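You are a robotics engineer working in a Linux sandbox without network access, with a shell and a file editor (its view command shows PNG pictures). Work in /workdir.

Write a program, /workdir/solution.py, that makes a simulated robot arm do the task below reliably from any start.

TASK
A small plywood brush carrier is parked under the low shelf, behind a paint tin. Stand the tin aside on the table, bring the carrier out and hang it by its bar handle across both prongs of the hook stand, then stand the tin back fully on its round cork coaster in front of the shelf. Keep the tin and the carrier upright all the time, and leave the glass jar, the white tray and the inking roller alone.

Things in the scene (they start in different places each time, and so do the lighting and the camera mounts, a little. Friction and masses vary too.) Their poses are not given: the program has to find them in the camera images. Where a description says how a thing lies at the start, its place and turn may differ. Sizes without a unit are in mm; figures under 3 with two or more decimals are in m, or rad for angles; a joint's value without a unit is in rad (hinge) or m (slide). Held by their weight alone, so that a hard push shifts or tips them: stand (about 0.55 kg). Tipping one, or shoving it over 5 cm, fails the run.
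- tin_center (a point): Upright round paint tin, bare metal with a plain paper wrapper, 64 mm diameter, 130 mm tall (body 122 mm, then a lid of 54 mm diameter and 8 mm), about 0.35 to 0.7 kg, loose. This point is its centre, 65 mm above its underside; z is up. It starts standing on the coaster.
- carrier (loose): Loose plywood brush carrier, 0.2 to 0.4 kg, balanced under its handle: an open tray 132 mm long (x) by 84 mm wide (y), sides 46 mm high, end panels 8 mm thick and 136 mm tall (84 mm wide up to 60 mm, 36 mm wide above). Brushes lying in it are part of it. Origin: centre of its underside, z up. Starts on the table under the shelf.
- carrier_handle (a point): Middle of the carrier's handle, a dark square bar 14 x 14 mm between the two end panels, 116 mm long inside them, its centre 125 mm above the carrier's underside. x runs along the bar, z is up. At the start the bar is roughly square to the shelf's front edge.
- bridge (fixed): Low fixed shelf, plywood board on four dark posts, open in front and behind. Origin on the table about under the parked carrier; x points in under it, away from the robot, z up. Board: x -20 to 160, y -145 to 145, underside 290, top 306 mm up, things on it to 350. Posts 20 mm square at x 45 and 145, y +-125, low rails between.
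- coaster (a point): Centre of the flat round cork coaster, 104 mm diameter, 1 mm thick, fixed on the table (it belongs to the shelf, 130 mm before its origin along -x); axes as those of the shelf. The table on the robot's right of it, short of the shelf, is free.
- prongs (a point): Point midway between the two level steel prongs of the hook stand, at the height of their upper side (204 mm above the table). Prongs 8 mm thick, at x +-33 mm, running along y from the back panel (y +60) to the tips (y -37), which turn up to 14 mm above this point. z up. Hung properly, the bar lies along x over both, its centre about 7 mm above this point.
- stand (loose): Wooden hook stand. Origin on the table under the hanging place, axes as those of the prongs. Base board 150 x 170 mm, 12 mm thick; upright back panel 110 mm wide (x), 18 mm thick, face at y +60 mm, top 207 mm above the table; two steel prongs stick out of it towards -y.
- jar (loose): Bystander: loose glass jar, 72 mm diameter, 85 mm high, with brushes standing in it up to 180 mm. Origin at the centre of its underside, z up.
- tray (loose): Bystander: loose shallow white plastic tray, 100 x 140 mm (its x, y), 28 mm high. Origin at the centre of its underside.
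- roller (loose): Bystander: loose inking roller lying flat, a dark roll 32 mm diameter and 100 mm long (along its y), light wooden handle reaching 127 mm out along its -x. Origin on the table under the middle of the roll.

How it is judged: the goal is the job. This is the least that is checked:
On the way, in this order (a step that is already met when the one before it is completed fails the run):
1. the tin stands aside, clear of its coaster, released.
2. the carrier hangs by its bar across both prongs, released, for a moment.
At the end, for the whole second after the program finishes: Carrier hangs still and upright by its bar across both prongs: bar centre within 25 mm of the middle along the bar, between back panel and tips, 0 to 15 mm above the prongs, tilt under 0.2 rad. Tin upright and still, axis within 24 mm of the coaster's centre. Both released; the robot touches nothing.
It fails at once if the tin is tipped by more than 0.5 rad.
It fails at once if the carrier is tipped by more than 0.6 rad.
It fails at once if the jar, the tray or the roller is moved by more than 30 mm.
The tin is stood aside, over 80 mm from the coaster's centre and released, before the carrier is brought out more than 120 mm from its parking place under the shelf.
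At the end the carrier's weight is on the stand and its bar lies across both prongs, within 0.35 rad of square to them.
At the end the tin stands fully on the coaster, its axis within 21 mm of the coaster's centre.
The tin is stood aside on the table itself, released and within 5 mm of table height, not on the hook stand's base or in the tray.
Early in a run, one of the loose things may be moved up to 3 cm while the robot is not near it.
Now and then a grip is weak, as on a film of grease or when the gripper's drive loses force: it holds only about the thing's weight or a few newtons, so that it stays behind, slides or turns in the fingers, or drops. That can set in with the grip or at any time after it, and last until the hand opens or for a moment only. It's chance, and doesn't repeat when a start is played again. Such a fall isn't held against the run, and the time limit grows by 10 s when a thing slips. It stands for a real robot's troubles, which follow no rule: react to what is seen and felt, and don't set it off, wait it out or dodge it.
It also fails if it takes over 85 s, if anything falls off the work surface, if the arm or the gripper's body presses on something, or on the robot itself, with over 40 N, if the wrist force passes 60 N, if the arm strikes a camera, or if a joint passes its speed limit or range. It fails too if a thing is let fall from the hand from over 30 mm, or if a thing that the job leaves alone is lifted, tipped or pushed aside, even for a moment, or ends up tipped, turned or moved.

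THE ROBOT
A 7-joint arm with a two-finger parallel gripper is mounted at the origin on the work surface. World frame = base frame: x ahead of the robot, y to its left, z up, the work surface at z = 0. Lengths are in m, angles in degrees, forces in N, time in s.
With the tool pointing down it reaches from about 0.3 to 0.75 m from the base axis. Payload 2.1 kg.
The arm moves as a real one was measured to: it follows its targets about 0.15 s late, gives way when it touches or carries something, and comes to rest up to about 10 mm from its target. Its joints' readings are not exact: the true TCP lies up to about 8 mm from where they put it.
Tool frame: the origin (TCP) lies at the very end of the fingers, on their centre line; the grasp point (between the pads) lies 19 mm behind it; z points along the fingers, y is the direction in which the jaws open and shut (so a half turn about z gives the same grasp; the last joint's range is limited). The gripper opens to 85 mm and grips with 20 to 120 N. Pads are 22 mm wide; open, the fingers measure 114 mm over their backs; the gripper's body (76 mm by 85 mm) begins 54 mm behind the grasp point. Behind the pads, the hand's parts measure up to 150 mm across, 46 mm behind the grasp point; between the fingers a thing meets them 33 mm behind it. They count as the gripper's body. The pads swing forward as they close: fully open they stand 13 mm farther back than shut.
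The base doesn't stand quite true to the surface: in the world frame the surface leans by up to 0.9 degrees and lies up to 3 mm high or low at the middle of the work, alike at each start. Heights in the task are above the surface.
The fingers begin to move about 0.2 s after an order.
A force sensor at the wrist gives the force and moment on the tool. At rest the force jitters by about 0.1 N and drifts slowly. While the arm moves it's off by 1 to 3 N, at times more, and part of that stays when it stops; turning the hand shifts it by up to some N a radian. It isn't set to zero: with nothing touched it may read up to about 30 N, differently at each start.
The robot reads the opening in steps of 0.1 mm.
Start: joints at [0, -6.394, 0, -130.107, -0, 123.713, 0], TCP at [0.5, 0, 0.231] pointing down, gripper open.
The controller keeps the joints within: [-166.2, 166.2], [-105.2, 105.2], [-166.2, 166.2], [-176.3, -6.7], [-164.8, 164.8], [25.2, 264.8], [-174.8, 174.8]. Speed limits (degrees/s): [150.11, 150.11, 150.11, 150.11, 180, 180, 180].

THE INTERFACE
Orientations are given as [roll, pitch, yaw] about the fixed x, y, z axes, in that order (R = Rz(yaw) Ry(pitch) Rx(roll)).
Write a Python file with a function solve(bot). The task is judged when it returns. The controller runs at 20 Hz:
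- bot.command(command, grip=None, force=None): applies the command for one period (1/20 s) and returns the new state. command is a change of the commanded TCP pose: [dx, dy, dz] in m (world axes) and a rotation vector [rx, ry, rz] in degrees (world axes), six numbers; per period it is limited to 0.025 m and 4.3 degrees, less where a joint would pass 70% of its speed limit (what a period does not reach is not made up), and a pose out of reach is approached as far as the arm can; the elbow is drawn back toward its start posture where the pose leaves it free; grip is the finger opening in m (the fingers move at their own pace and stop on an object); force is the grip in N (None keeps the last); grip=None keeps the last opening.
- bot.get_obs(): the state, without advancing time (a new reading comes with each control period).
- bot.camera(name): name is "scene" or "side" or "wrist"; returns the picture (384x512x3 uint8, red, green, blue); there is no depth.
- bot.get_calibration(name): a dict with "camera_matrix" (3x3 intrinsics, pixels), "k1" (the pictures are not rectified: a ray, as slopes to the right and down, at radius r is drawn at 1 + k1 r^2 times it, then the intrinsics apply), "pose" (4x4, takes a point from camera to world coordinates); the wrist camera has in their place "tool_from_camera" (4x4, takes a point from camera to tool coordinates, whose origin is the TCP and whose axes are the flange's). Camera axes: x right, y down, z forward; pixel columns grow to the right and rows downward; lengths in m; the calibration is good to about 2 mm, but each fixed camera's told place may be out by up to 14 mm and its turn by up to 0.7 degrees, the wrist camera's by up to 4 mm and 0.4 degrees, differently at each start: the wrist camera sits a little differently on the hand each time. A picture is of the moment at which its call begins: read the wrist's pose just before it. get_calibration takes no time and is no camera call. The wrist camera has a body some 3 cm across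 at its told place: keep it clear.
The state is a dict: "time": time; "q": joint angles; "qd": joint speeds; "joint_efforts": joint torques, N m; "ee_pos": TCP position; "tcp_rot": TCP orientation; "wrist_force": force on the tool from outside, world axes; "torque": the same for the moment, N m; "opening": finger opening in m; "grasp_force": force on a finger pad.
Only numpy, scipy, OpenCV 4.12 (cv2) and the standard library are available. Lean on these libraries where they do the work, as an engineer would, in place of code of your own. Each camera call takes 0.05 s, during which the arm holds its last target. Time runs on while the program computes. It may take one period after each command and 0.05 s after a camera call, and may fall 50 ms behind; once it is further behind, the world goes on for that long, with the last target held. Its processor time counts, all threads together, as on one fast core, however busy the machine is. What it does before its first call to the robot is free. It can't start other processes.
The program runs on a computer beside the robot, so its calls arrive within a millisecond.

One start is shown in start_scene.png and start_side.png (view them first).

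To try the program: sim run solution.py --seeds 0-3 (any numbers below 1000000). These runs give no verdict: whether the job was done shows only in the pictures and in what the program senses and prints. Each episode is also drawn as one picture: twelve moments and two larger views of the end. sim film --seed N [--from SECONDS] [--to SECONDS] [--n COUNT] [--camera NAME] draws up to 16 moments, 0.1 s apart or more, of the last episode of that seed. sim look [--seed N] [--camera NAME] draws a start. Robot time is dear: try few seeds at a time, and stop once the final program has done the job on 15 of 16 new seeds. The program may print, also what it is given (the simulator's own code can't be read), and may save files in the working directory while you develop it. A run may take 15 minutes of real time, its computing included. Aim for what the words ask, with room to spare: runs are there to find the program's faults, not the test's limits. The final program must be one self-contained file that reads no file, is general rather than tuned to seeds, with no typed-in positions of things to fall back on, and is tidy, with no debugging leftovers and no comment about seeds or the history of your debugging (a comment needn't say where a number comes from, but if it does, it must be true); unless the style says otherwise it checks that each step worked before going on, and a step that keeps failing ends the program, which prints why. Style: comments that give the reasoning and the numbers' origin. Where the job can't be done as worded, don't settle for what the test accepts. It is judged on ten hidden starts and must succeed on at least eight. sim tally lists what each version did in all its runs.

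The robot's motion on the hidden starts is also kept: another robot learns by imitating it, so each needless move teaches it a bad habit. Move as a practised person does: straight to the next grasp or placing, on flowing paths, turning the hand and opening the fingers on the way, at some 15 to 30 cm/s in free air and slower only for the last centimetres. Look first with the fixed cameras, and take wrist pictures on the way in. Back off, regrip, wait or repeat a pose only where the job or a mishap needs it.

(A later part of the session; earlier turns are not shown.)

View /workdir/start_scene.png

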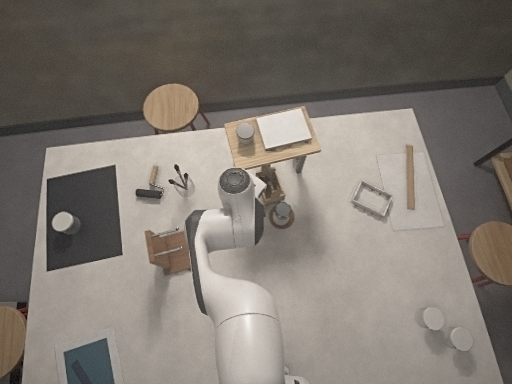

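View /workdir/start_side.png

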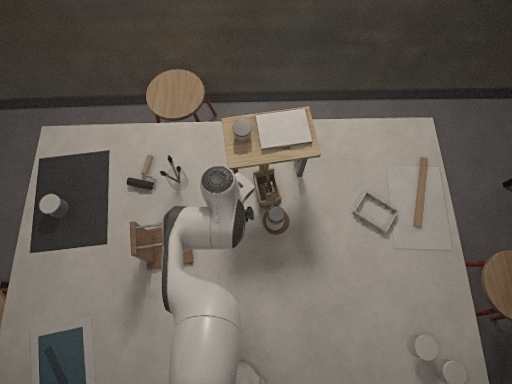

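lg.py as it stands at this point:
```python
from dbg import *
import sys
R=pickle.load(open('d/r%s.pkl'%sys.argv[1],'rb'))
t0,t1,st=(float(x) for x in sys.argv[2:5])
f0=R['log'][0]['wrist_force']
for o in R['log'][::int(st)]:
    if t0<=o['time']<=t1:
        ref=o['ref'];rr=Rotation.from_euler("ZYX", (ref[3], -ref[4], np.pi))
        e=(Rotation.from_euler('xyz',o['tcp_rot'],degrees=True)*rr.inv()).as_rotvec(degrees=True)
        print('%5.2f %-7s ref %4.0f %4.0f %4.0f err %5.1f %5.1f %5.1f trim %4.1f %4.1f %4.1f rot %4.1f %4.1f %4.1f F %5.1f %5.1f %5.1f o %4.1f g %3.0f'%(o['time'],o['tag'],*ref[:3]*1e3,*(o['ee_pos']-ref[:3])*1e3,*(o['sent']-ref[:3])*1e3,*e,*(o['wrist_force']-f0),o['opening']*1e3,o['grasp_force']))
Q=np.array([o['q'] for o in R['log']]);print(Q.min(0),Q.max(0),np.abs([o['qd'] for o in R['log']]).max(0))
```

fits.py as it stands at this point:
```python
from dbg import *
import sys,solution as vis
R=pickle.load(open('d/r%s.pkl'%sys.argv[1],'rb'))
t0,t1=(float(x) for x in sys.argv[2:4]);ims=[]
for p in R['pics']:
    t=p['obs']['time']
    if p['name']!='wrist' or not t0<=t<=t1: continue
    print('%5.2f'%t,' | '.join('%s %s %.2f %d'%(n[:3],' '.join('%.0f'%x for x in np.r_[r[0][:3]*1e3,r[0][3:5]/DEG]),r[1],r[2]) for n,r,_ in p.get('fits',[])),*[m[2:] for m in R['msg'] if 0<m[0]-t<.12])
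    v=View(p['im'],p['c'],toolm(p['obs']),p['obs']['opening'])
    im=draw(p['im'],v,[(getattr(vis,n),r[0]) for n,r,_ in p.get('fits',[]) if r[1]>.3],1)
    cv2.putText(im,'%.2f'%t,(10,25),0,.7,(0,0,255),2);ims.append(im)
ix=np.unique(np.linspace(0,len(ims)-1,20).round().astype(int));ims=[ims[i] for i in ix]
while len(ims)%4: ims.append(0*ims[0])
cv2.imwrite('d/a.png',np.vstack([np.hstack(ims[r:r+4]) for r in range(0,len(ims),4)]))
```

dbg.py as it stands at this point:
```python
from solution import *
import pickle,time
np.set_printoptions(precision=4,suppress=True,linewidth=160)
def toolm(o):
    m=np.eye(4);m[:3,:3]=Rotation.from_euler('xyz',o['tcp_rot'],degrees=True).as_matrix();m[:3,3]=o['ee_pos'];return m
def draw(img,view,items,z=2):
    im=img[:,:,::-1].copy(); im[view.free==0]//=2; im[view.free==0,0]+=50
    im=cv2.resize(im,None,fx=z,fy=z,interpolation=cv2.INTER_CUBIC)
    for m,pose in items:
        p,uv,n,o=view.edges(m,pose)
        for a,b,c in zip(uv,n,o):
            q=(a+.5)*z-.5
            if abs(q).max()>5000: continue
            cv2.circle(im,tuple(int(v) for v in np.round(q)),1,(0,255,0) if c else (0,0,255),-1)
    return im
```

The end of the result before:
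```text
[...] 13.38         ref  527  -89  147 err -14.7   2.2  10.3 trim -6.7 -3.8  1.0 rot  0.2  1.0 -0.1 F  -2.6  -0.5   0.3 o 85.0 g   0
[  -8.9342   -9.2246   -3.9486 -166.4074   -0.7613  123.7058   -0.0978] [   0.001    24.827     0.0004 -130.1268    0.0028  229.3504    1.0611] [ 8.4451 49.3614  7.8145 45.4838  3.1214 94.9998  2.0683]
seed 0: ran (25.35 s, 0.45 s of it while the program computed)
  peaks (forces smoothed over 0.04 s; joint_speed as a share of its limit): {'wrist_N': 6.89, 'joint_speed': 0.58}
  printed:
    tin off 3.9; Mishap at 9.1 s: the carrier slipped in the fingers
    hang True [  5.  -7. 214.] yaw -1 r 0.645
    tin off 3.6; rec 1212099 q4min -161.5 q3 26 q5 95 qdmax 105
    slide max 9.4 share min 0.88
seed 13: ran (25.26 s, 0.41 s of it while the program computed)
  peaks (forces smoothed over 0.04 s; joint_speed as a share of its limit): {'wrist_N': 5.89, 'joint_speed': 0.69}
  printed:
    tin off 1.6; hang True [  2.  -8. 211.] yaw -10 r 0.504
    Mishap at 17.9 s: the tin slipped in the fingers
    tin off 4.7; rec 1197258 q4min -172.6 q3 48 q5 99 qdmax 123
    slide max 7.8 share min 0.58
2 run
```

```bash
cd /workdir; python3 lg.py 1212099 8.4 12.4 2;python3 fits.py 1212099 8 13|cut -c1-200; python3 lg.py 1197258 17.0 21 2; python3 fits.py 1197258 16.5 26 | cut -c1-200; python3 - <<'E'
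from dbg import *
np.set_printoptions(precision=0)
R=pickle.load(open('d/r1197258.pkl','rb'))
for o in R['log'][::3]:
    if o['time']<16.5: print('%5.2f'%o['time'],o['q'],o['qd'],o['ee_pos']*1e3,(o['ref'][3:]/DEG))
E
```

```text
 8.45         ref  683 -195  126 err   4.5  -1.2   0.6 trim  8.5 -9.8  2.8 rot -0.0  0.1  0.5 F   0.3   0.3   0.5 o 12.6 g  68
 8.60         ref  683 -195  126 err   4.7  -1.0   0.6 trim  7.5 -9.5  6.5 rot -0.0  0.0  0.5 F   0.6   0.1   0.2 o 12.6 g  68
 8.70         ref  683 -195  128 err   4.8  -0.8  -1.5 trim  6.1 -9.2  4.9 rot -0.0  0.0  0.5 F   0.7   0.2  -0.6 o 13.0 g  47
 8.80         ref  683 -195  134 err   4.9  -0.6  -7.4 trim  4.9 -9.1  4.4 rot -0.1 -0.0  0.5 F   0.6   0.3  -1.0 o 13.3 g  38
 8.90         ref  683 -195  140 err   5.1  -0.4 -13.3 trim  3.6 -9.0  5.1 rot -0.1 -0.1  0.5 F   0.4   0.2  -2.7 o 13.3 g  37
 9.00         ref  683 -195  143 err   6.2  -1.1 -11.7 trim  2.1 -8.8  6.7 rot -0.2 -0.4  0.5 F   0.7  -0.4  -1.8 o 13.2 g  30
 9.15         ref  683 -195  144 err   7.2  -2.7   0.4 trim  0.1 -8.4  8.2 rot -0.6 -1.2  0.5 F   1.9  -0.1  -0.5 o 10.9 g  32
 9.25         ref  683 -195  143 err   6.2  -1.9   6.3 trim -1.0 -7.9  7.5 rot -0.8 -1.5  0.5 F   1.0  -0.2   0.8 o  0.1 g   0
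 9.35         ref  683 -195  143 err   3.5  -0.9   6.7 trim -1.0 -7.9  7.5 rot -0.7 -1.3  0.5 F   0.7   0.1   0.6 o  0.0 g   0
 9.45         ref  683 -195  143 err   1.6  -0.5   5.0 trim -1.0 -7.9  7.5 rot -0.7 -1.1  0.5 F   0.5   0.0   0.3 o  6.0 g   0
 9.55         ref  683 -195  143 err   1.1  -0.6   4.4 trim -1.0 -7.9  7.5 rot -0.7 -1.1  0.5 F   0.7  -0.1   0.3 o 20.7 g   0
 9.65         ref  683 -195  143 err   1.0  -0.7   4.4 trim -1.0 -7.9  7.5 rot -0.7 -1.0  0.5 F   0.7  -0.2   0.6 o 35.8 g   0
 9.85         ref  683 -195  143 err   1.1  -0.6   4.5 trim -1.2 -7.7  6.5 rot -0.7 -1.0  0.5 F   0.7  -0.1   0.4 o 48.0 g   0
 9.95         ref  682 -195  141 err   1.2  -0.3   6.6 trim -1.6 -7.6  4.4 rot -0.7 -1.0  0.5 F   0.7  -0.1   0.6 o 48.0 g   0
10.10         ref  682 -196  131 err   0.3   1.0  14.3 trim -1.6 -7.5  3.8 rot -0.7 -0.8  0.4 F   1.1  -0.0   0.8 o 48.0 g   0
10.20         ref  681 -197  126 err  -2.4   1.7  14.9 trim -1.1 -7.5  2.2 rot -0.6 -0.4  0.3 F   0.3   0.4   0.7 o 48.0 g   0
10.30         ref  681 -197  125 err  -5.4   1.8   8.7 trim  0.3 -7.8  0.8 rot -0.4  0.3  0.2 F   1.0  -0.5   0.9 o 48.0 g   0
10.40         ref  681 -197  125 err  -7.4   1.9   1.6 trim  2.2 -8.2  0.4 rot -0.2  0.8  0.2 F   0.0   0.2   0.1 o 48.0 g   0
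10.50         ref  681 -197  125 err  -7.1   1.8  -1.1 trim  4.3 -8.8  0.9 rot -0.1  0.9  0.2 F   0.4  -0.0   0.3 o 48.0 g   0
10.60         ref  681 -197  125 err  -4.7   1.0   0.1 trim  5.8 -9.1  1.2 rot -0.2  0.7  0.2 F   0.8  -0.3   0.4 o 48.0 g   0
10.70         ref  681 -197  125 err  -2.5   0.2   1.9 trim  6.5 -9.2  0.8 rot -0.3  0.5  0.1 F   1.0  -0.3   0.9 o 48.0 g   0
10.80         ref  681 -197  125 err  -1.4  -0.2   2.2 trim  6.8 -9.1  0.0 rot -0.3  0.4  0.1 F   0.4  -0.2   0.6 o 48.0 g   0
10.90         ref  681 -197  125 err  -1.2  -0.3   1.1 trim  7.0 -9.0 -0.4 rot -0.3  0.4  0.1 F   0.8  -0.1   0.4 o 34.7 g   0
11.00         ref  681 -197  125 err  -1.1  -0.2  -0.3 trim  7.2 -9.0 -0.5 rot -0.2  0.5  0.1 F   0.7  -0.1   0.1 o 19.7 g   0
11.10         ref  681 -197  125 err  -0.7  -0.3  -0.4 trim  7.2 -9.0 -0.5 rot -0.2  0.5  0.1 F   0.0   0.2   0.7 o 12.8 g  68
11.25         ref  681 -197  125 err  -0.7  -0.3  -0.6 trim  7.3 -8.9  3.5 rot -0.2  0.5  0.1 F  -0.3   0.3   1.2 o 12.8 g  68
11.35         ref  681 -197  127 err  -0.4  -0.3  -2.5 trim  7.5 -8.8  2.2 rot -0.2  0.5  0.1 F   0.4   0.3  -1.3 o 12.8 g  68
11.45         ref  681 -197  134 err  -0.4  -0.3  -8.5 trim  7.6 -8.7  2.0 rot -0.2  0.5  0.1 F   0.2   0.3  -2.0 o 12.6 g  68
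11.55         ref  681 -197  140 err   0.3  -0.6 -14.2 trim  7.6 -8.7  3.0 rot -0.3  0.4  0.1 F   0.1   0.2  -3.3 o 12.6 g  68
11.65         ref  681 -197  143 err   2.6  -1.3 -13.9 trim  7.3 -8.4  4.8 rot -0.4  0.0  0.1 F   0.8  -0.0  -2.9 o 12.6 g  68
11.75         ref  681 -197  143 err   4.8  -2.2  -8.4 trim  6.1 -7.9  6.8 rot -0.5 -0.4  0.1 F   1.0  -0.7  -2.8 o 12.6 g  68
11.90         ref  680 -197  143 err   8.1  -3.6  -0.5 trim  4.2 -7.0  7.9 rot -0.7 -1.1  0.0 F   1.0  -0.3  -2.5 o 12.6 g  68
12.00         ref  673 -193  143 err  14.5  -7.1   0.9 trim -0.0 -5.0  7.3 rot -0.6 -1.1  0.0 F   1.3  -0.5  -2.7 o 12.6 g  68
12.15         ref  650 -181  143 err  28.6 -14.6  -3.6 trim -0.1 -5.0  7.6 rot -0.4 -0.3  0.1 F   2.3  -1.1  -3.1 o 12.6 g  68
12.25         ref  633 -172  143 err  33.6 -16.0  -6.3 trim -5.9 -2.1  9.3 rot -0.2  0.1  0.4 F   1.8   0.1  -3.2 o 12.6 g  68
12.40         ref  617 -155  145 err  22.4 -15.6  -8.7 trim -5.1 -3.8 11.3 rot  0.1  0.3  0.1 F  -0.8   0.5  -4.2 o 12.6 g  68
[ -28.3641   -9.7828  -25.5215 -161.4836   -8.926   123.7068  -65.9068] [  46.9341   29.6059    6.5916 -119.8213   94.9671  227.2266   11.4896] [ 36.4485  48.1511  20.2509  47.5689 104.5516  96.9306  70.916 ]
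 8.50 CAR 673 -190 10 -14 -0 0.91 36 | CAR 673 -190 10 -14 -0 0.91 35 ('in 0.1 1.00',)
 9.05 CAR 674 -191 10 -14 -1 0.89 36 ('in 9.4 0.99',)
 9.70 CAR 679 -195 9 -14 0 0.60 33 | CAR 672 -193 9 -14 -0 0.80 53
 9.95 CAR 672 -193 9 -14 -0 0.79 55
11.15 CAR 672 -193 10 -14 -0 0.95 35 | CAR 672 -193 10 -14 -0 0.95 36 ('in 0.1 1.00',)
11.75 CAR 680 -196 20 -14 -1 0.91 35 ('in 0.4 0.95',)
12.00 CAR 682 -197 29 -14 -2 0.91 34 ('in 0.4 0.96',)
12.25 CAR 659 -183 22 -14 -1 0.92 36 ('in 0.4 0.97',)
12.50 CAR 615 -153 25 -14 -0 0.88 31 ('in 0.4 0.92',)
12.75 CAR 606 -109 44 -12 -1 0.86 30 ('in 0.6 0.90',)
13.00 CAR 609 -61 58 -9 -2 0.88 32 ('in 0.5 0.92',)
17.01         ref  478 -180   95 err  -2.6  -0.1   2.8 trim  8.7 -9.9 -10.2 rot -0.1  0.8 -0.5 F  -0.3   0.9  -1.4 o 85.0 g   0
17.11         ref  478 -180   95 err  -0.0  -0.3  -6.7 trim  8.6 -9.9 -8.1 rot -0.3  0.8 -0.2 F  -0.5   0.7  -2.1 o 85.0 g   0
17.21         ref  478 -180   95 err   1.4  -0.7 -10.4 trim  8.3 -9.8 -5.2 rot -0.2  0.6 -0.0 F  -0.5   0.8  -1.7 o 85.0 g   0
17.31         ref  478 -180   95 err   2.3  -1.6  -9.8 trim  7.8 -9.6 -2.4 rot  0.1  0.1 -0.2 F  -0.9  -1.5   0.7 o 72.8 g   1
17.41         ref  478 -180   95 err   3.0  -2.9  -7.9 trim  7.8 -9.6 -2.4 rot  0.3 -0.4 -0.4 F  -0.1   0.6  -4.0 o 62.6 g  80
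17.51         ref  478 -180   95 err   3.2  -2.0  -8.1 trim  7.8 -9.6 -2.4 rot  0.4 -0.4 -0.2 F  -0.7   0.2  -3.1 o 62.6 g  80
17.66         ref  478 -180   96 err   3.9  -0.6  -8.6 trim  6.4 -9.0  3.7 rot  0.7 -0.6 -0.0 F  -0.5   0.5  -4.2 o 62.5 g  76
17.76         ref  478 -180  100 err   4.6  -0.1 -10.9 trim  5.3 -9.0  4.8 rot  0.6 -0.7  0.2 F  -0.4   0.1  -5.5 o 62.5 g  76
17.86         ref  478 -180  107 err   5.2   0.4 -13.6 trim  4.0 -9.1  6.0 rot  0.4 -1.1  0.4 F  -1.0   0.5  -5.2 o 62.5 g  76
18.01         ref  478 -180  112 err   5.4  -0.7  -8.5 trim  2.4 -9.2  7.8 rot  0.1 -1.3  0.4 F  -0.6   0.5  -4.8 o 62.5 g  76
18.11         ref  478 -180  111 err   5.1  -0.6  -0.7 trim  0.9 -8.9  7.8 rot  0.1 -1.3  0.4 F   0.1   0.7  -4.9 o 62.5 g  76
18.21         ref  478 -180  108 err   3.1   0.0   6.4 trim -0.2 -8.8  7.0 rot  0.2 -1.0  0.3 F  -0.3   0.3  -4.7 o 62.5 g  76
18.31         ref  478 -180  103 err  -0.1   1.2  10.8 trim -0.5 -9.0  5.7 rot  0.4 -0.7  0.2 F  -0.6   0.8  -4.5 o 62.5 g  76
18.41         ref  478 -180   98 err  -3.2   2.8  12.7 trim  0.2 -9.6  4.5 rot  0.6 -0.2  0.2 F  -0.3   1.3  -4.8 o 62.5 g  76
18.51         ref  478 -180   93 err  -5.2   3.9  13.7 trim  1.5 -10.6  3.0 rot  0.8  0.2  0.1 F  -0.2   0.2  -4.9 o 62.5 g  76
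18.61         ref  478 -180   88 err  -7.6   4.1  12.1 trim  3.3 -11.7  1.6 rot  1.0  0.9  0.0 F  -0.4   0.6  -4.9 o 62.5 g  76
18.71         ref  478 -180   83 err  -8.3   3.2   9.3 trim  5.6 -12.7  1.0 rot  0.9  1.6 -0.1 F  -0.9   0.9  -5.4 o 62.6 g  74
18.81         ref  478 -180   79 err  -6.0   1.6   8.7 trim  7.6 -13.3  1.2 rot  0.7  1.6 -0.1 F  -0.9   0.5  -0.3 o 62.6 g  68
18.91         ref  478 -180   79 err  -1.3  -0.1   8.5 trim  7.6 -13.3  1.2 rot  0.3  0.7 -0.1 F  -1.8   0.5   2.4 o 62.6 g  68
19.01         ref  478 -180   79 err   1.6  -1.1   8.2 trim  7.6 -13.3  1.2 rot  0.2 -0.0 -0.1 F  -2.0   0.6   2.8 o 62.6 g  68
19.11         ref  478 -180   79 err   1.8  -1.2   5.1 trim  7.6 -13.3  1.2 rot  0.4  0.1 -0.2 F  -0.5   0.8  -1.0 o 75.3 g   0
19.26         ref  478 -180   79 err   1.8  -0.9   2.5 trim  7.3 -13.1  0.3 rot  0.5  0.3 -0.2 F  -0.5   0.6  -1.0 o 85.0 g   0
19.36         ref  477 -179   81 err   2.2  -1.4  -0.1 trim  6.7 -12.8 -0.4 rot  0.5  0.3 -0.3 F  -0.3   0.6  -1.0 o 85.0 g   0
19.51         ref  476 -177   91 err   3.5  -3.0  -9.7 trim  6.1 -12.5 -0.6 rot  0.3  0.1 -0.3 F  -0.6   0.7  -1.1 o 85.0 g   0
19.61         ref  476 -176   97 err   4.7  -4.0 -13.8 trim  5.2 -12.0  0.1 rot  0.1 -0.1 -0.2 F  -0.4   0.6  -1.5 o 85.0 g   0
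19.71         ref  476 -176   98 err   6.7  -3.9 -10.9 trim  3.9 -11.3  1.7 rot -0.2 -0.5 -0.1 F  -0.4  -0.2  -1.3 o 85.0 g   0
19.81         ref  476 -176   98 err   7.4  -2.9  -4.3 trim  1.9 -10.5  3.0 rot -0.4 -1.1  0.1 F  -0.2   0.4  -1.2 o 85.0 g   0
19.91         ref  476 -176   98 err   5.8  -1.7   0.7 trim  0.1 -10.0  3.0 rot -0.5 -1.4  0.1 F  -0.6   0.8  -1.1 o 85.0 g   0
20.01         ref  476 -176   98 err   3.0  -0.7   3.1 trim -0.9 -9.8  2.1 rot -0.4 -1.4  0.2 F  -0.3   0.8  -1.1 o 85.0 g   0
20.11         ref  476 -176   98 err   0.7  -0.0   3.4 trim -1.2 -9.8  1.1 rot -0.4 -1.3  0.2 F  -0.9   0.5  -1.2 o 85.0 g   0
20.21         ref  476 -176   98 err  -0.4   0.2   2.7 trim -1.0 -9.8  0.3 rot -0.4 -1.2  0.1 F  -0.7   0.5  -1.1 o 79.4 g   0
20.31         ref  476 -176   98 err  -0.9  -0.7   2.3 trim -0.9 -9.9  0.0 rot -0.4 -1.1 -0.0 F  -0.5  -0.2  -0.6 o 65.8 g   0
20.41         ref  476 -176   98 err  -0.5  -0.9   2.9 trim -0.9 -9.9  0.0 rot -0.4 -1.1 -0.1 F  -0.4  -0.3  -0.5 o 62.1 g  78
20.56         ref  476 -176   98 err  -0.6  -1.0   2.7 trim -0.8 -9.7  3.3 rot -0.3 -1.1 -0.1 F  -0.7   0.0   0.2 o 62.1 g  78
20.66         ref  476 -176  101 err  -0.4  -1.0   0.6 trim -0.6 -9.3  1.0 rot -0.3 -1.0 -0.1 F  -1.0   0.2  -1.0 o 62.1 g  78
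20.76         ref  476 -176  107 err  -0.2  -1.0  -5.4 trim -0.6 -9.1  0.0 rot -0.3 -0.8 -0.1 F  -1.0  -0.3  -1.8 o 62.1 g  78
20.86         ref  476 -176  113 err   0.4  -0.6 -11.5 trim -0.6 -8.9  0.2 rot -0.2 -0.4 -0.0 F  -0.4   0.7  -4.4 o 62.1 g  78
20.96         ref  476 -176  116 err   0.8   0.0 -12.9 trim -0.8 -8.8  1.6 rot -0.1  0.1  0.0 F  -0.1   0.8  -5.5 o 62.1 g  78
[ -16.5457  -15.1428  -48.4207 -172.6449  -10.8391  123.7035  -52.4857] [  57.8769   29.0752   20.8584 -130.1279   99.3446  237.8303   20.3724] [ 25.5316  58.7733  61.6274  58.8058 122.8577  98.068   61.2381]
16.51 TIN 463 -175 5 0 0 0.83 52 | COA 493 -41 11 0 -0 0.97 19
16.76 TIN 463 -174 5 0 0 0.77 43 | COA 491 -41 12 0 -0 0.93 17
17.51 TIN 462 -171 8 0 0 0.50 12 | TIN 462 -170 8 0 0 0.50 12 | TIN 463 -170 7 -0 0 0.60 17 ('in 4.8 1.00',)
17.91 TIN 467 -170 6 1 -1 0.35 8 ('in 7.8 0.58',)
19.16 TIN 456 -170 2 0 -0 0.35 11 | TIN 460 -170 8 0 -0 0.62 19
19.41 TIN 461 -170 8 0 -0 0.63 22 | TIN 461 -170 8 0 -0 0.63 22 | COA 491 -42 12 0 -0 0.98 13
20.46 TIN 463 -168 8 0 0 0.48 14 | TIN 464 -168 8 0 -0 0.57 19 | TIN 465 -168 8 0 -0 0.55 19 ('in 0.6 1.00',)
21.11 TIN 464 -166 17 0 1 0.67 24 ('in 0.8 1.20',)
21.36 TIN 461 -164 23 0 1 0.61 22 ('in 0.9 1.10',)
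21.61 TIN 464 -145 21 3 2 0.63 22 ('in 0.8 1.14',)
21.86 TIN 478 -91 22 9 2 0.58 22 ('in 1.7 1.05',)
22.86 TIN 481 -43 9 0 -0 0.57 21 | TIN 487 -45 8 0 -0 0.75 31
 0.56 [   0.   -6.   -0. -130.   -0.  124.    0.] [-0. -0.  0. -0. -0. -0. -0.] [500.   0. 231.] [-0.  0.]
 0.76 [  -0.   -6.   -0. -130.   -0.  124.   -0.] [-0.  0. -0. -3. -0.  2. -0.] [499.  -0. 230.] [-0.  4.]
 0.91 [  -0.   -7.   -0. -132.   -0.  127.   -0.] [ -1.  -7.  -3. -31.  -0.  51.   0.] [502.  -1. 223.] [-1. 11.]
 1.11 [  -1.  -10.   -1. -142.    0.  141.    0.] [ -3. -20.  -3. -54.  -0.  83.  -0.] [502. -11. 202.] [-2. 20.]
 1.31 [  -1.  -14.   -1. -153.   -0.  159.   -0.] [ -3. -17.  -0. -50.  -0.  77.  -0.] [496. -20. 189.] [-3. 30.]
 1.51 [  -2.  -15.   -1. -163.   -0.  178.    0.] [ -6.   3.  -0. -45.  -1.  95.   0.] [490. -27. 183.] [-4. 40.]
 1.66 [  -3.  -14.   -1. -168.   -0.  191.    0.] [ -9.  19.   6. -29.  -0.  98.  -0.] [485. -33. 180.] [-4. 46.]
 1.86 [  -5.   -7.    0. -172.   -0.  210.   -0.] [-3. 48.  3. -4.  0. 81. -0.] [483. -36. 170.] [-4. 50.]
 2.06 [  -5.    4.    0. -170.   -0.  222.   -0.] [-0. 49. -0. 17. -0. 37.  0.] [492. -36. 146.] [-4. 50.]
 2.26 [  -5.   13.    0. -166.   -0.  227.   -0.] [ 0. 39.  1. 19.  0. 22. -0.] [507. -37. 121.] [-4. 50.]
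 2.41 [  -5.   18.    1. -164.   -0.  230.   -0.] [-0. 28.  1. 13. -0. 17.  0.] [516. -36. 105.] [-4. 50.]
 2.56 [  -5.   21.    1. -162.   -0.  232.   -0.] [ 0. 12.  0.  5. -0. 12. -0.] [520. -35.  95.] [-4. 50.]
 2.71 [  -5.   21.    1. -162.   -0.  233.   -0.] [-0. -0.  0.  0. -0.  4. -0.] [521. -35.  95.] [-4. 50.]
 2.86 [  -5.   21.    1. -162.   -0.  234.   -0.] [ 0.  0.  0. -0. -1. -1.  0.] [522. -35.  98.] [-4. 50.]
 3.06 [  -5.   21.    1. -162.   -0.  234.   -0.] [ 0.  0.  0. -0. -0.  1. -0.] [522. -35.  98.] [-4. 50.]
 3.21 [  -5.   21.    1. -162.   -0.  234.   -0.] [-0.  0.  0.  0.  0. -0.  0.] [522. -35.  98.] [-4. 50.]
 3.36 [  -5.   21.    1. -162.   -0.  234.   -0.] [ 0. -5. -0. -3. -0. -0.  0.] [522. -35. 100.] [-4. 50.]
 3.51 [  -5.   20.    1. -163.   -0.  234.   -0.] [  0. -13.   0.  -6.  -0.  -3.  -0.] [521. -35. 108.] [-4. 50.]
 3.71 [  -5.   17.    1. -164.   -0.  233.   -0.] [ 0. -9.  0. -4. -0. -7. -0.] [518. -34. 116.] [-4. 50.]
 3.91 [  -5.   16.    1. -165.    0.  232.   -0.] [-4. -2. -4. -3.  0. -1.  0.] [514. -39. 117.] [-8. 50.]
 4.11 [  -7.   16.   -1. -165.    0.  232.   -0.] [-18.   0. -13.  -2.   0.  -0.   0.] [505. -79. 115.] [-12.  50.]
 4.26 [ -10.   16.   -3. -165.   -0.  232.   -0.] [-16.  -0. -10.  -0.  -3.   0.  -0.] [ 497. -115.  115.] [-15.  50.]
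 4.46 [ -12.   16.   -5. -165.   -1.  232.    0.] [-12.  -1.  -8.  -0.  -5.  -2.   7.] [ 488. -151.  116.] [-19.  50.]
 4.61 [ -14.   16.   -6. -165.   -2.  231.    1.] [-11.  -0.  -6.  -0.  -5.  -1.   5.] [ 481. -173.  116.] [-21.  50.]
 4.76 [ -15.   16.   -6. -165.   -2.  231.    2.] [-4.  0.  0.  0. -2. -1.  4.] [ 476. -184.  114.] [-21.  50.]
 4.91 [ -15.   16.   -6. -165.   -2.  231.    2.] [-0.  6. -0.  1. -1.  0.  2.] [ 475. -183.  112.] [-21.  50.]
 5.06 [ -15.   18.   -6. -165.   -2.  231.    3.] [ 0. 14. -0.  7. -0. -0.  1.] [ 474. -183.  102.] [-21.  50.]
 5.21 [ -15.   20.   -6. -164.   -3.  233.    3.] [-0. 11.  0.  7.  0. 13.  2.] [ 479. -185.   98.] [-21.  50.]
 5.36 [ -16.   21.   -6. -163.   -2.  234.    3.] [-2.  6.  1.  2. -1.  1. -0.] [ 482. -186.   96.] [-21.  50.]
 5.56 [ -16.   22.   -6. -163.   -2.  234.    3.] [-2.  1.  2.  1.  0. -0. -0.] [ 482. -186.   91.] [-21.  50.]
 5.71 [ -16.   22.   -6. -163.   -2.  234.    3.] [-2.  0.  1.  0.  0.  1. -0.] [ 482. -186.   91.] [-21.  50.]
 5.86 [ -16.   22.   -6. -163.   -2.  234.    3.] [-1. -6.  0. -0. -0. -0. -0.] [ 483. -187.   93.] [-21.  50.]
 6.01 [ -17.   19.   -6. -163.   -2.  234.    3.] [ -0. -33.  -0.  -3.   0. -14.   0.] [ 491. -191.  116.] [-21.  50.]
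 6.21 [ -17.    9.   -6. -164.   -2.  226.    3.] [  0. -59.   0. -13.   0. -47.  -2.] [ 499. -192.  163.] [-21.  50.]
 6.41 [ -17.   -1.   -4. -167.   -2.  218.    2.] [  1. -31.  17. -11.  15. -29.  -7.] [ 492. -178.  193.] [-19.  50.]
 6.61 [ -14.   -3.    2. -167.    7.  214.   -1.] [ 25.   9.  33.  17.  60. -12. -22.] [ 506. -137.  194.] [-17.  50.]
 6.76 [ -10.   -0.    5. -163.   16.  213.   -5.] [ 24.  21.  19.  33.  56.  -9. -30.] [ 531. -105.  194.] [-16.  50.]
 6.96 [  -5.    5.    8. -156.   26.  211.  -11.] [ 24.  27.   3.  38.  45.  -6. -32.] [572. -72. 193.] [-14.  50.]
 7.16 [  -1.    9.    8. -149.   32.  211.  -16.] [ 11.  17.  -1.  18.  17.  -0. -12.] [601. -48. 186.] [-14.  50.]
 7.36 [  -0.   12.    7. -148.   33.  211.  -16.] [-0. 11. -6.  4. -0.  0. -0.] [607. -51. 173.] [-14.  50.]
 7.51 [  -0.   14.    6. -147.   32.  211.  -16.] [  0.  15.  -4.   7. -12.   3.   5.] [608. -56. 161.] [-14.  50.]
 7.71 [  -0.   17.    5. -145.   30.  213.  -14.] [  1.  22.  -3.  10. -12.  11.  11.] [616. -55. 143.] [-14.  50.]
 7.86 [   0.   21.    5. -144.   28.  215.  -13.] [  3.  20.  -6.  10. -11.  13.  11.] [623. -56. 129.] [-14.  50.]
 8.01 [   1.   23.    4. -143.   27.  216.  -11.] [ 4.  8. -6.  4. -7.  7.  8.] [629. -57. 122.] [-14.  50.]
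 8.16 [   1.   23.    3. -142.   26.  217.  -10.] [ 6. -0. -6. -0. -4.  3.  6.] [631. -57. 124.] [-14.  50.]
 8.31 [   2.   23.    2. -142.   25.  217.   -9.] [ 5.  0. -5. -0. -2.  2.  7.] [633. -57. 126.] [-14.  50.]
 8.51 [   3.   23.    1. -143.   25.  217.   -8.] [ 5.  0. -5. -1. -2. -0.  4.] [633. -56. 126.] [-14.  50.]
 8.66 [   4.   23.    0. -143.   25.  217.   -8.] [ 4. -0. -5. -1. -2.  0.  3.] [633. -56. 126.] [-14.  50.]
 8.81 [   5.   23.   -1. -143.   24.  217.   -8.] [ 6. -3. -6. -1.  0.  0.  0.] [633. -57. 127.] [-14.  50.]
 8.96 [   5.   22.   -2. -143.   24.  217.   -8.] [  6. -10.  -6.  -4.  -0.   0.   0.] [633. -57. 136.] [-14.  50.]
 9.16 [   6.   20.   -2. -144.   24.  217.   -8.] [ 3. -6. -3. -6.  0. -2.  1.] [631. -57. 148.] [-14.  50.]
 9.36 [   7.   19.   -3. -146.   24.  217.   -7.] [  6.  -5.  -0. -13.  -0.  -0.   4.] [620. -52. 144.] [-14.  50.]
 9.56 [  10.   17.   -3. -151.   25.  218.   -6.] [ 18. -17.   0. -31.  10.  12.   4.] [591. -34. 137.] [-14.  50.]
 9.71 [  12.   14.   -3. -155.   27.  219.   -6.] [ 19. -21.   1. -22.  15.   3.   0.] [569. -19. 141.] [-12.  50.]
 9.91 [  16.   10.   -2. -158.   31.  219.   -7.] [ 20. -22.   8. -12.  25.   0. -13.] [553.  12. 160.] [-9. 50.]
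10.11 [  20.    6.    0. -160.   36.  219.  -10.] [ 18. -17.  10. -10.  27.   0. -16.] [537.  46. 177.] [-6. 50.]
10.31 [  24.    3.    3. -161.   43.  219.  -14.] [ 18. -15.  15.  -4.  34.  -6. -22.] [519.  78. 187.] [-3. 50.]
10.46 [  26.    1.    5. -162.   48.  218.  -17.] [ 16. -15.  17.  -0.  39.  -8. -27.] [508. 102. 195.] [-1. 50.]
10.66 [  30.   -2.    9. -162.   56.  216.  -23.] [ 14. -15.  19.   3.  44.  -8. -32.] [489. 136. 207.] [ 2. 50.]
10.86 [  32.   -5.   13. -160.   65.  214.  -30.] [ 11. -11.  17.   9.  40.  -7. -31.] [472. 171. 221.] [ 5. 50.]
11.06 [  35.   -7.   16. -158.   73.  213.  -37.] [ 11.  -5.  15.  14.  40.  -4. -34.] [457. 205. 234.] [ 7. 50.]
11.21 [  36.   -7.   17. -156.   78.  213.  -41.] [  6.  -1.   5.   8.  21.  -1. -18.] [450. 223. 240.] [ 7. 50.]
11.41 [  37.   -7.   18. -155.   82.  213.  -43.] [  7.   0.   6.   6.  31.  -0. -13.] [442. 229. 240.] [ 4. 50.]
11.61 [  39.   -7.   20. -153.   89.  215.  -45.] [14.  0.  9.  8. 30. 14. -5.] [423. 243. 243.] [ 2. 50.]
11.81 [  42.   -6.   21. -151.   93.  218.  -46.] [11. 12.  1. 14. 12. 13. -1.] [410. 258. 248.] [ 2. 50.]
11.96 [  43.   -4.   21. -149.   95.  220.  -46.] [ 9. 19. -0. 19.  9. 14. -2.] [408. 271. 247.] [ 2. 50.]
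12.16 [  45.    0.   21. -145.   97.  223.  -47.] [10. 21. -0. 22. 10. 16. -4.] [407. 291. 244.] [ 2. 50.]
12.31 [  47.    3.   21. -142.   98.  225.  -47.] [ 9. 16. -0. 17.  7. 12. -3.] [404. 307. 242.] [ 2. 50.]
12.46 [  48.    5.   20. -140.   98.  226.  -47.] [ 8.  8. -6.  3.  0.  3. -0.] [402. 314. 238.] [ 2. 50.]
12.61 [  49.    6.   19. -140.   98.  226.  -47.] [ 7.  5. -9. -0. -0.  0.  0.] [403. 312. 231.] [ 2. 50.]
12.76 [  50.    7.   18. -140.   98.  226.  -47.] [ 8.  5. -8. -0. -0.  0.  5.] [403. 309. 224.] [ 2. 50.]
12.91 [  51.    8.   17. -140.   98.  226.  -46.] [10.  7. -8. -1. -9.  0. 14.] [402. 311. 218.] [ 2. 50.]
13.06 [  53.    9.   16. -140.   96.  227.  -43.] [ 10.   4.  -8.  -4. -13.   5.  17.] [403. 313. 216.] [ 2. 50.]
13.21 [  54.    9.   14. -141.   94.  228.  -42.] [ 9.  0. -8. -2. -4.  1.  5.] [404. 314. 216.] [ 2. 50.]
13.36 [  55.    9.   13. -141.   94.  228.  -41.] [ 7.  3. -7. -0. -0. -0.  1.] [404. 312. 214.] [ 2. 50.]
13.61 [  57.    9.   12. -141.   94.  228.  -41.] [ 4.  0. -3. -0.  0.  0. -0.] [404. 312. 212.] [ 2. 50.]
13.81 [  58.    9.   11. -141.   94.  228.  -41.] [  3.  -7.  -3.   5.   3.   2. -11.] [405. 315. 218.] [ 2. 50.]
13.96 [  58.    7.   10. -139.   97.  228.  -46.] [  0. -25.  -7.  10.  25.   0. -42.] [409. 314. 242.] [ 2. 50.]
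14.11 [  58.    3.    8. -139.   99.  228.  -51.] [ -4. -27. -21. -11.   1. -16. -22.] [419. 298. 268.] [ 3. 50.]
14.26 [  56.   -1.    5. -143.   98.  224.  -52.] [-17. -16. -24. -31. -29. -32.  -0.] [436. 262. 265.] [ 3. 50.]
14.41 [  53.   -3.    2. -147.   91.  219.  -51.] [-21.  -9. -21. -31. -58. -26.  24.] [458. 222. 250.] [ 3. 50.]
14.56 [  50.   -4.   -1. -152.   82.  216.  -46.] [-20. -10. -18. -27. -70. -19.  37.] [477. 192. 242.] [ 4. 50.]
14.71 [  47.   -6.   -5. -156.   70.  213.  -40.] [-23. -11. -26. -24. -88. -18.  45.] [494. 165. 239.] [ 4. 50.]
14.86 [  44.   -7.  -10. -159.   55.  210.  -32.] [ -21.   -6.  -43.  -19. -110.  -16.   55.] [513. 133. 237.] [ 4. 50.]
15.01 [  41.   -7.  -18. -161.   37.  208.  -24.] [ -10.   -0.  -60.  -10. -123.  -11.   61.] [532.  99. 232.] [ 4. 50.]
15.21 [  41.   -7.  -29. -162.   16.  207.  -13.] [  0.   2. -47.  -3. -82.  -2.  45.] [545.  62. 226.] [ 3. 50.]
15.41 [  40.   -7.  -35. -164.    8.  207.   -8.] [ -9.   1. -13. -12. -11.   3.   8.] [539.  27. 209.] [-3. 50.]
15.61 [  37.   -7.  -37. -167.    7.  210.   -7.] [-16.   0. -14. -16.  -0.  18.  -0.] [520. -20. 194.] [-8. 50.]
15.76 [  35.   -7.  -40. -169.    7.  212.   -7.] [-14.   1. -18. -13.  -7.  18.   5.] [505. -56. 188.] [-12.  50.]
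15.96 [  32.   -6.  -44. -171.    4.  216.   -5.] [-13.   8. -22. -10. -20.  17.  16.] [ 484. -103.  179.] [-17.  50.]
16.16 [  28.   -3.  -47. -173.   -1.  219.   -0.] [-22.  20. -11.  -3. -29.  18.  26.] [ 462. -147.  168.] [-21.  50.]
16.36 [  25.    2.  -48. -173.   -6.  223.    5.] [ -5.  23.  -0.   2. -13.  16.  22.] [ 451. -169.  157.] [-21.  50.]
```

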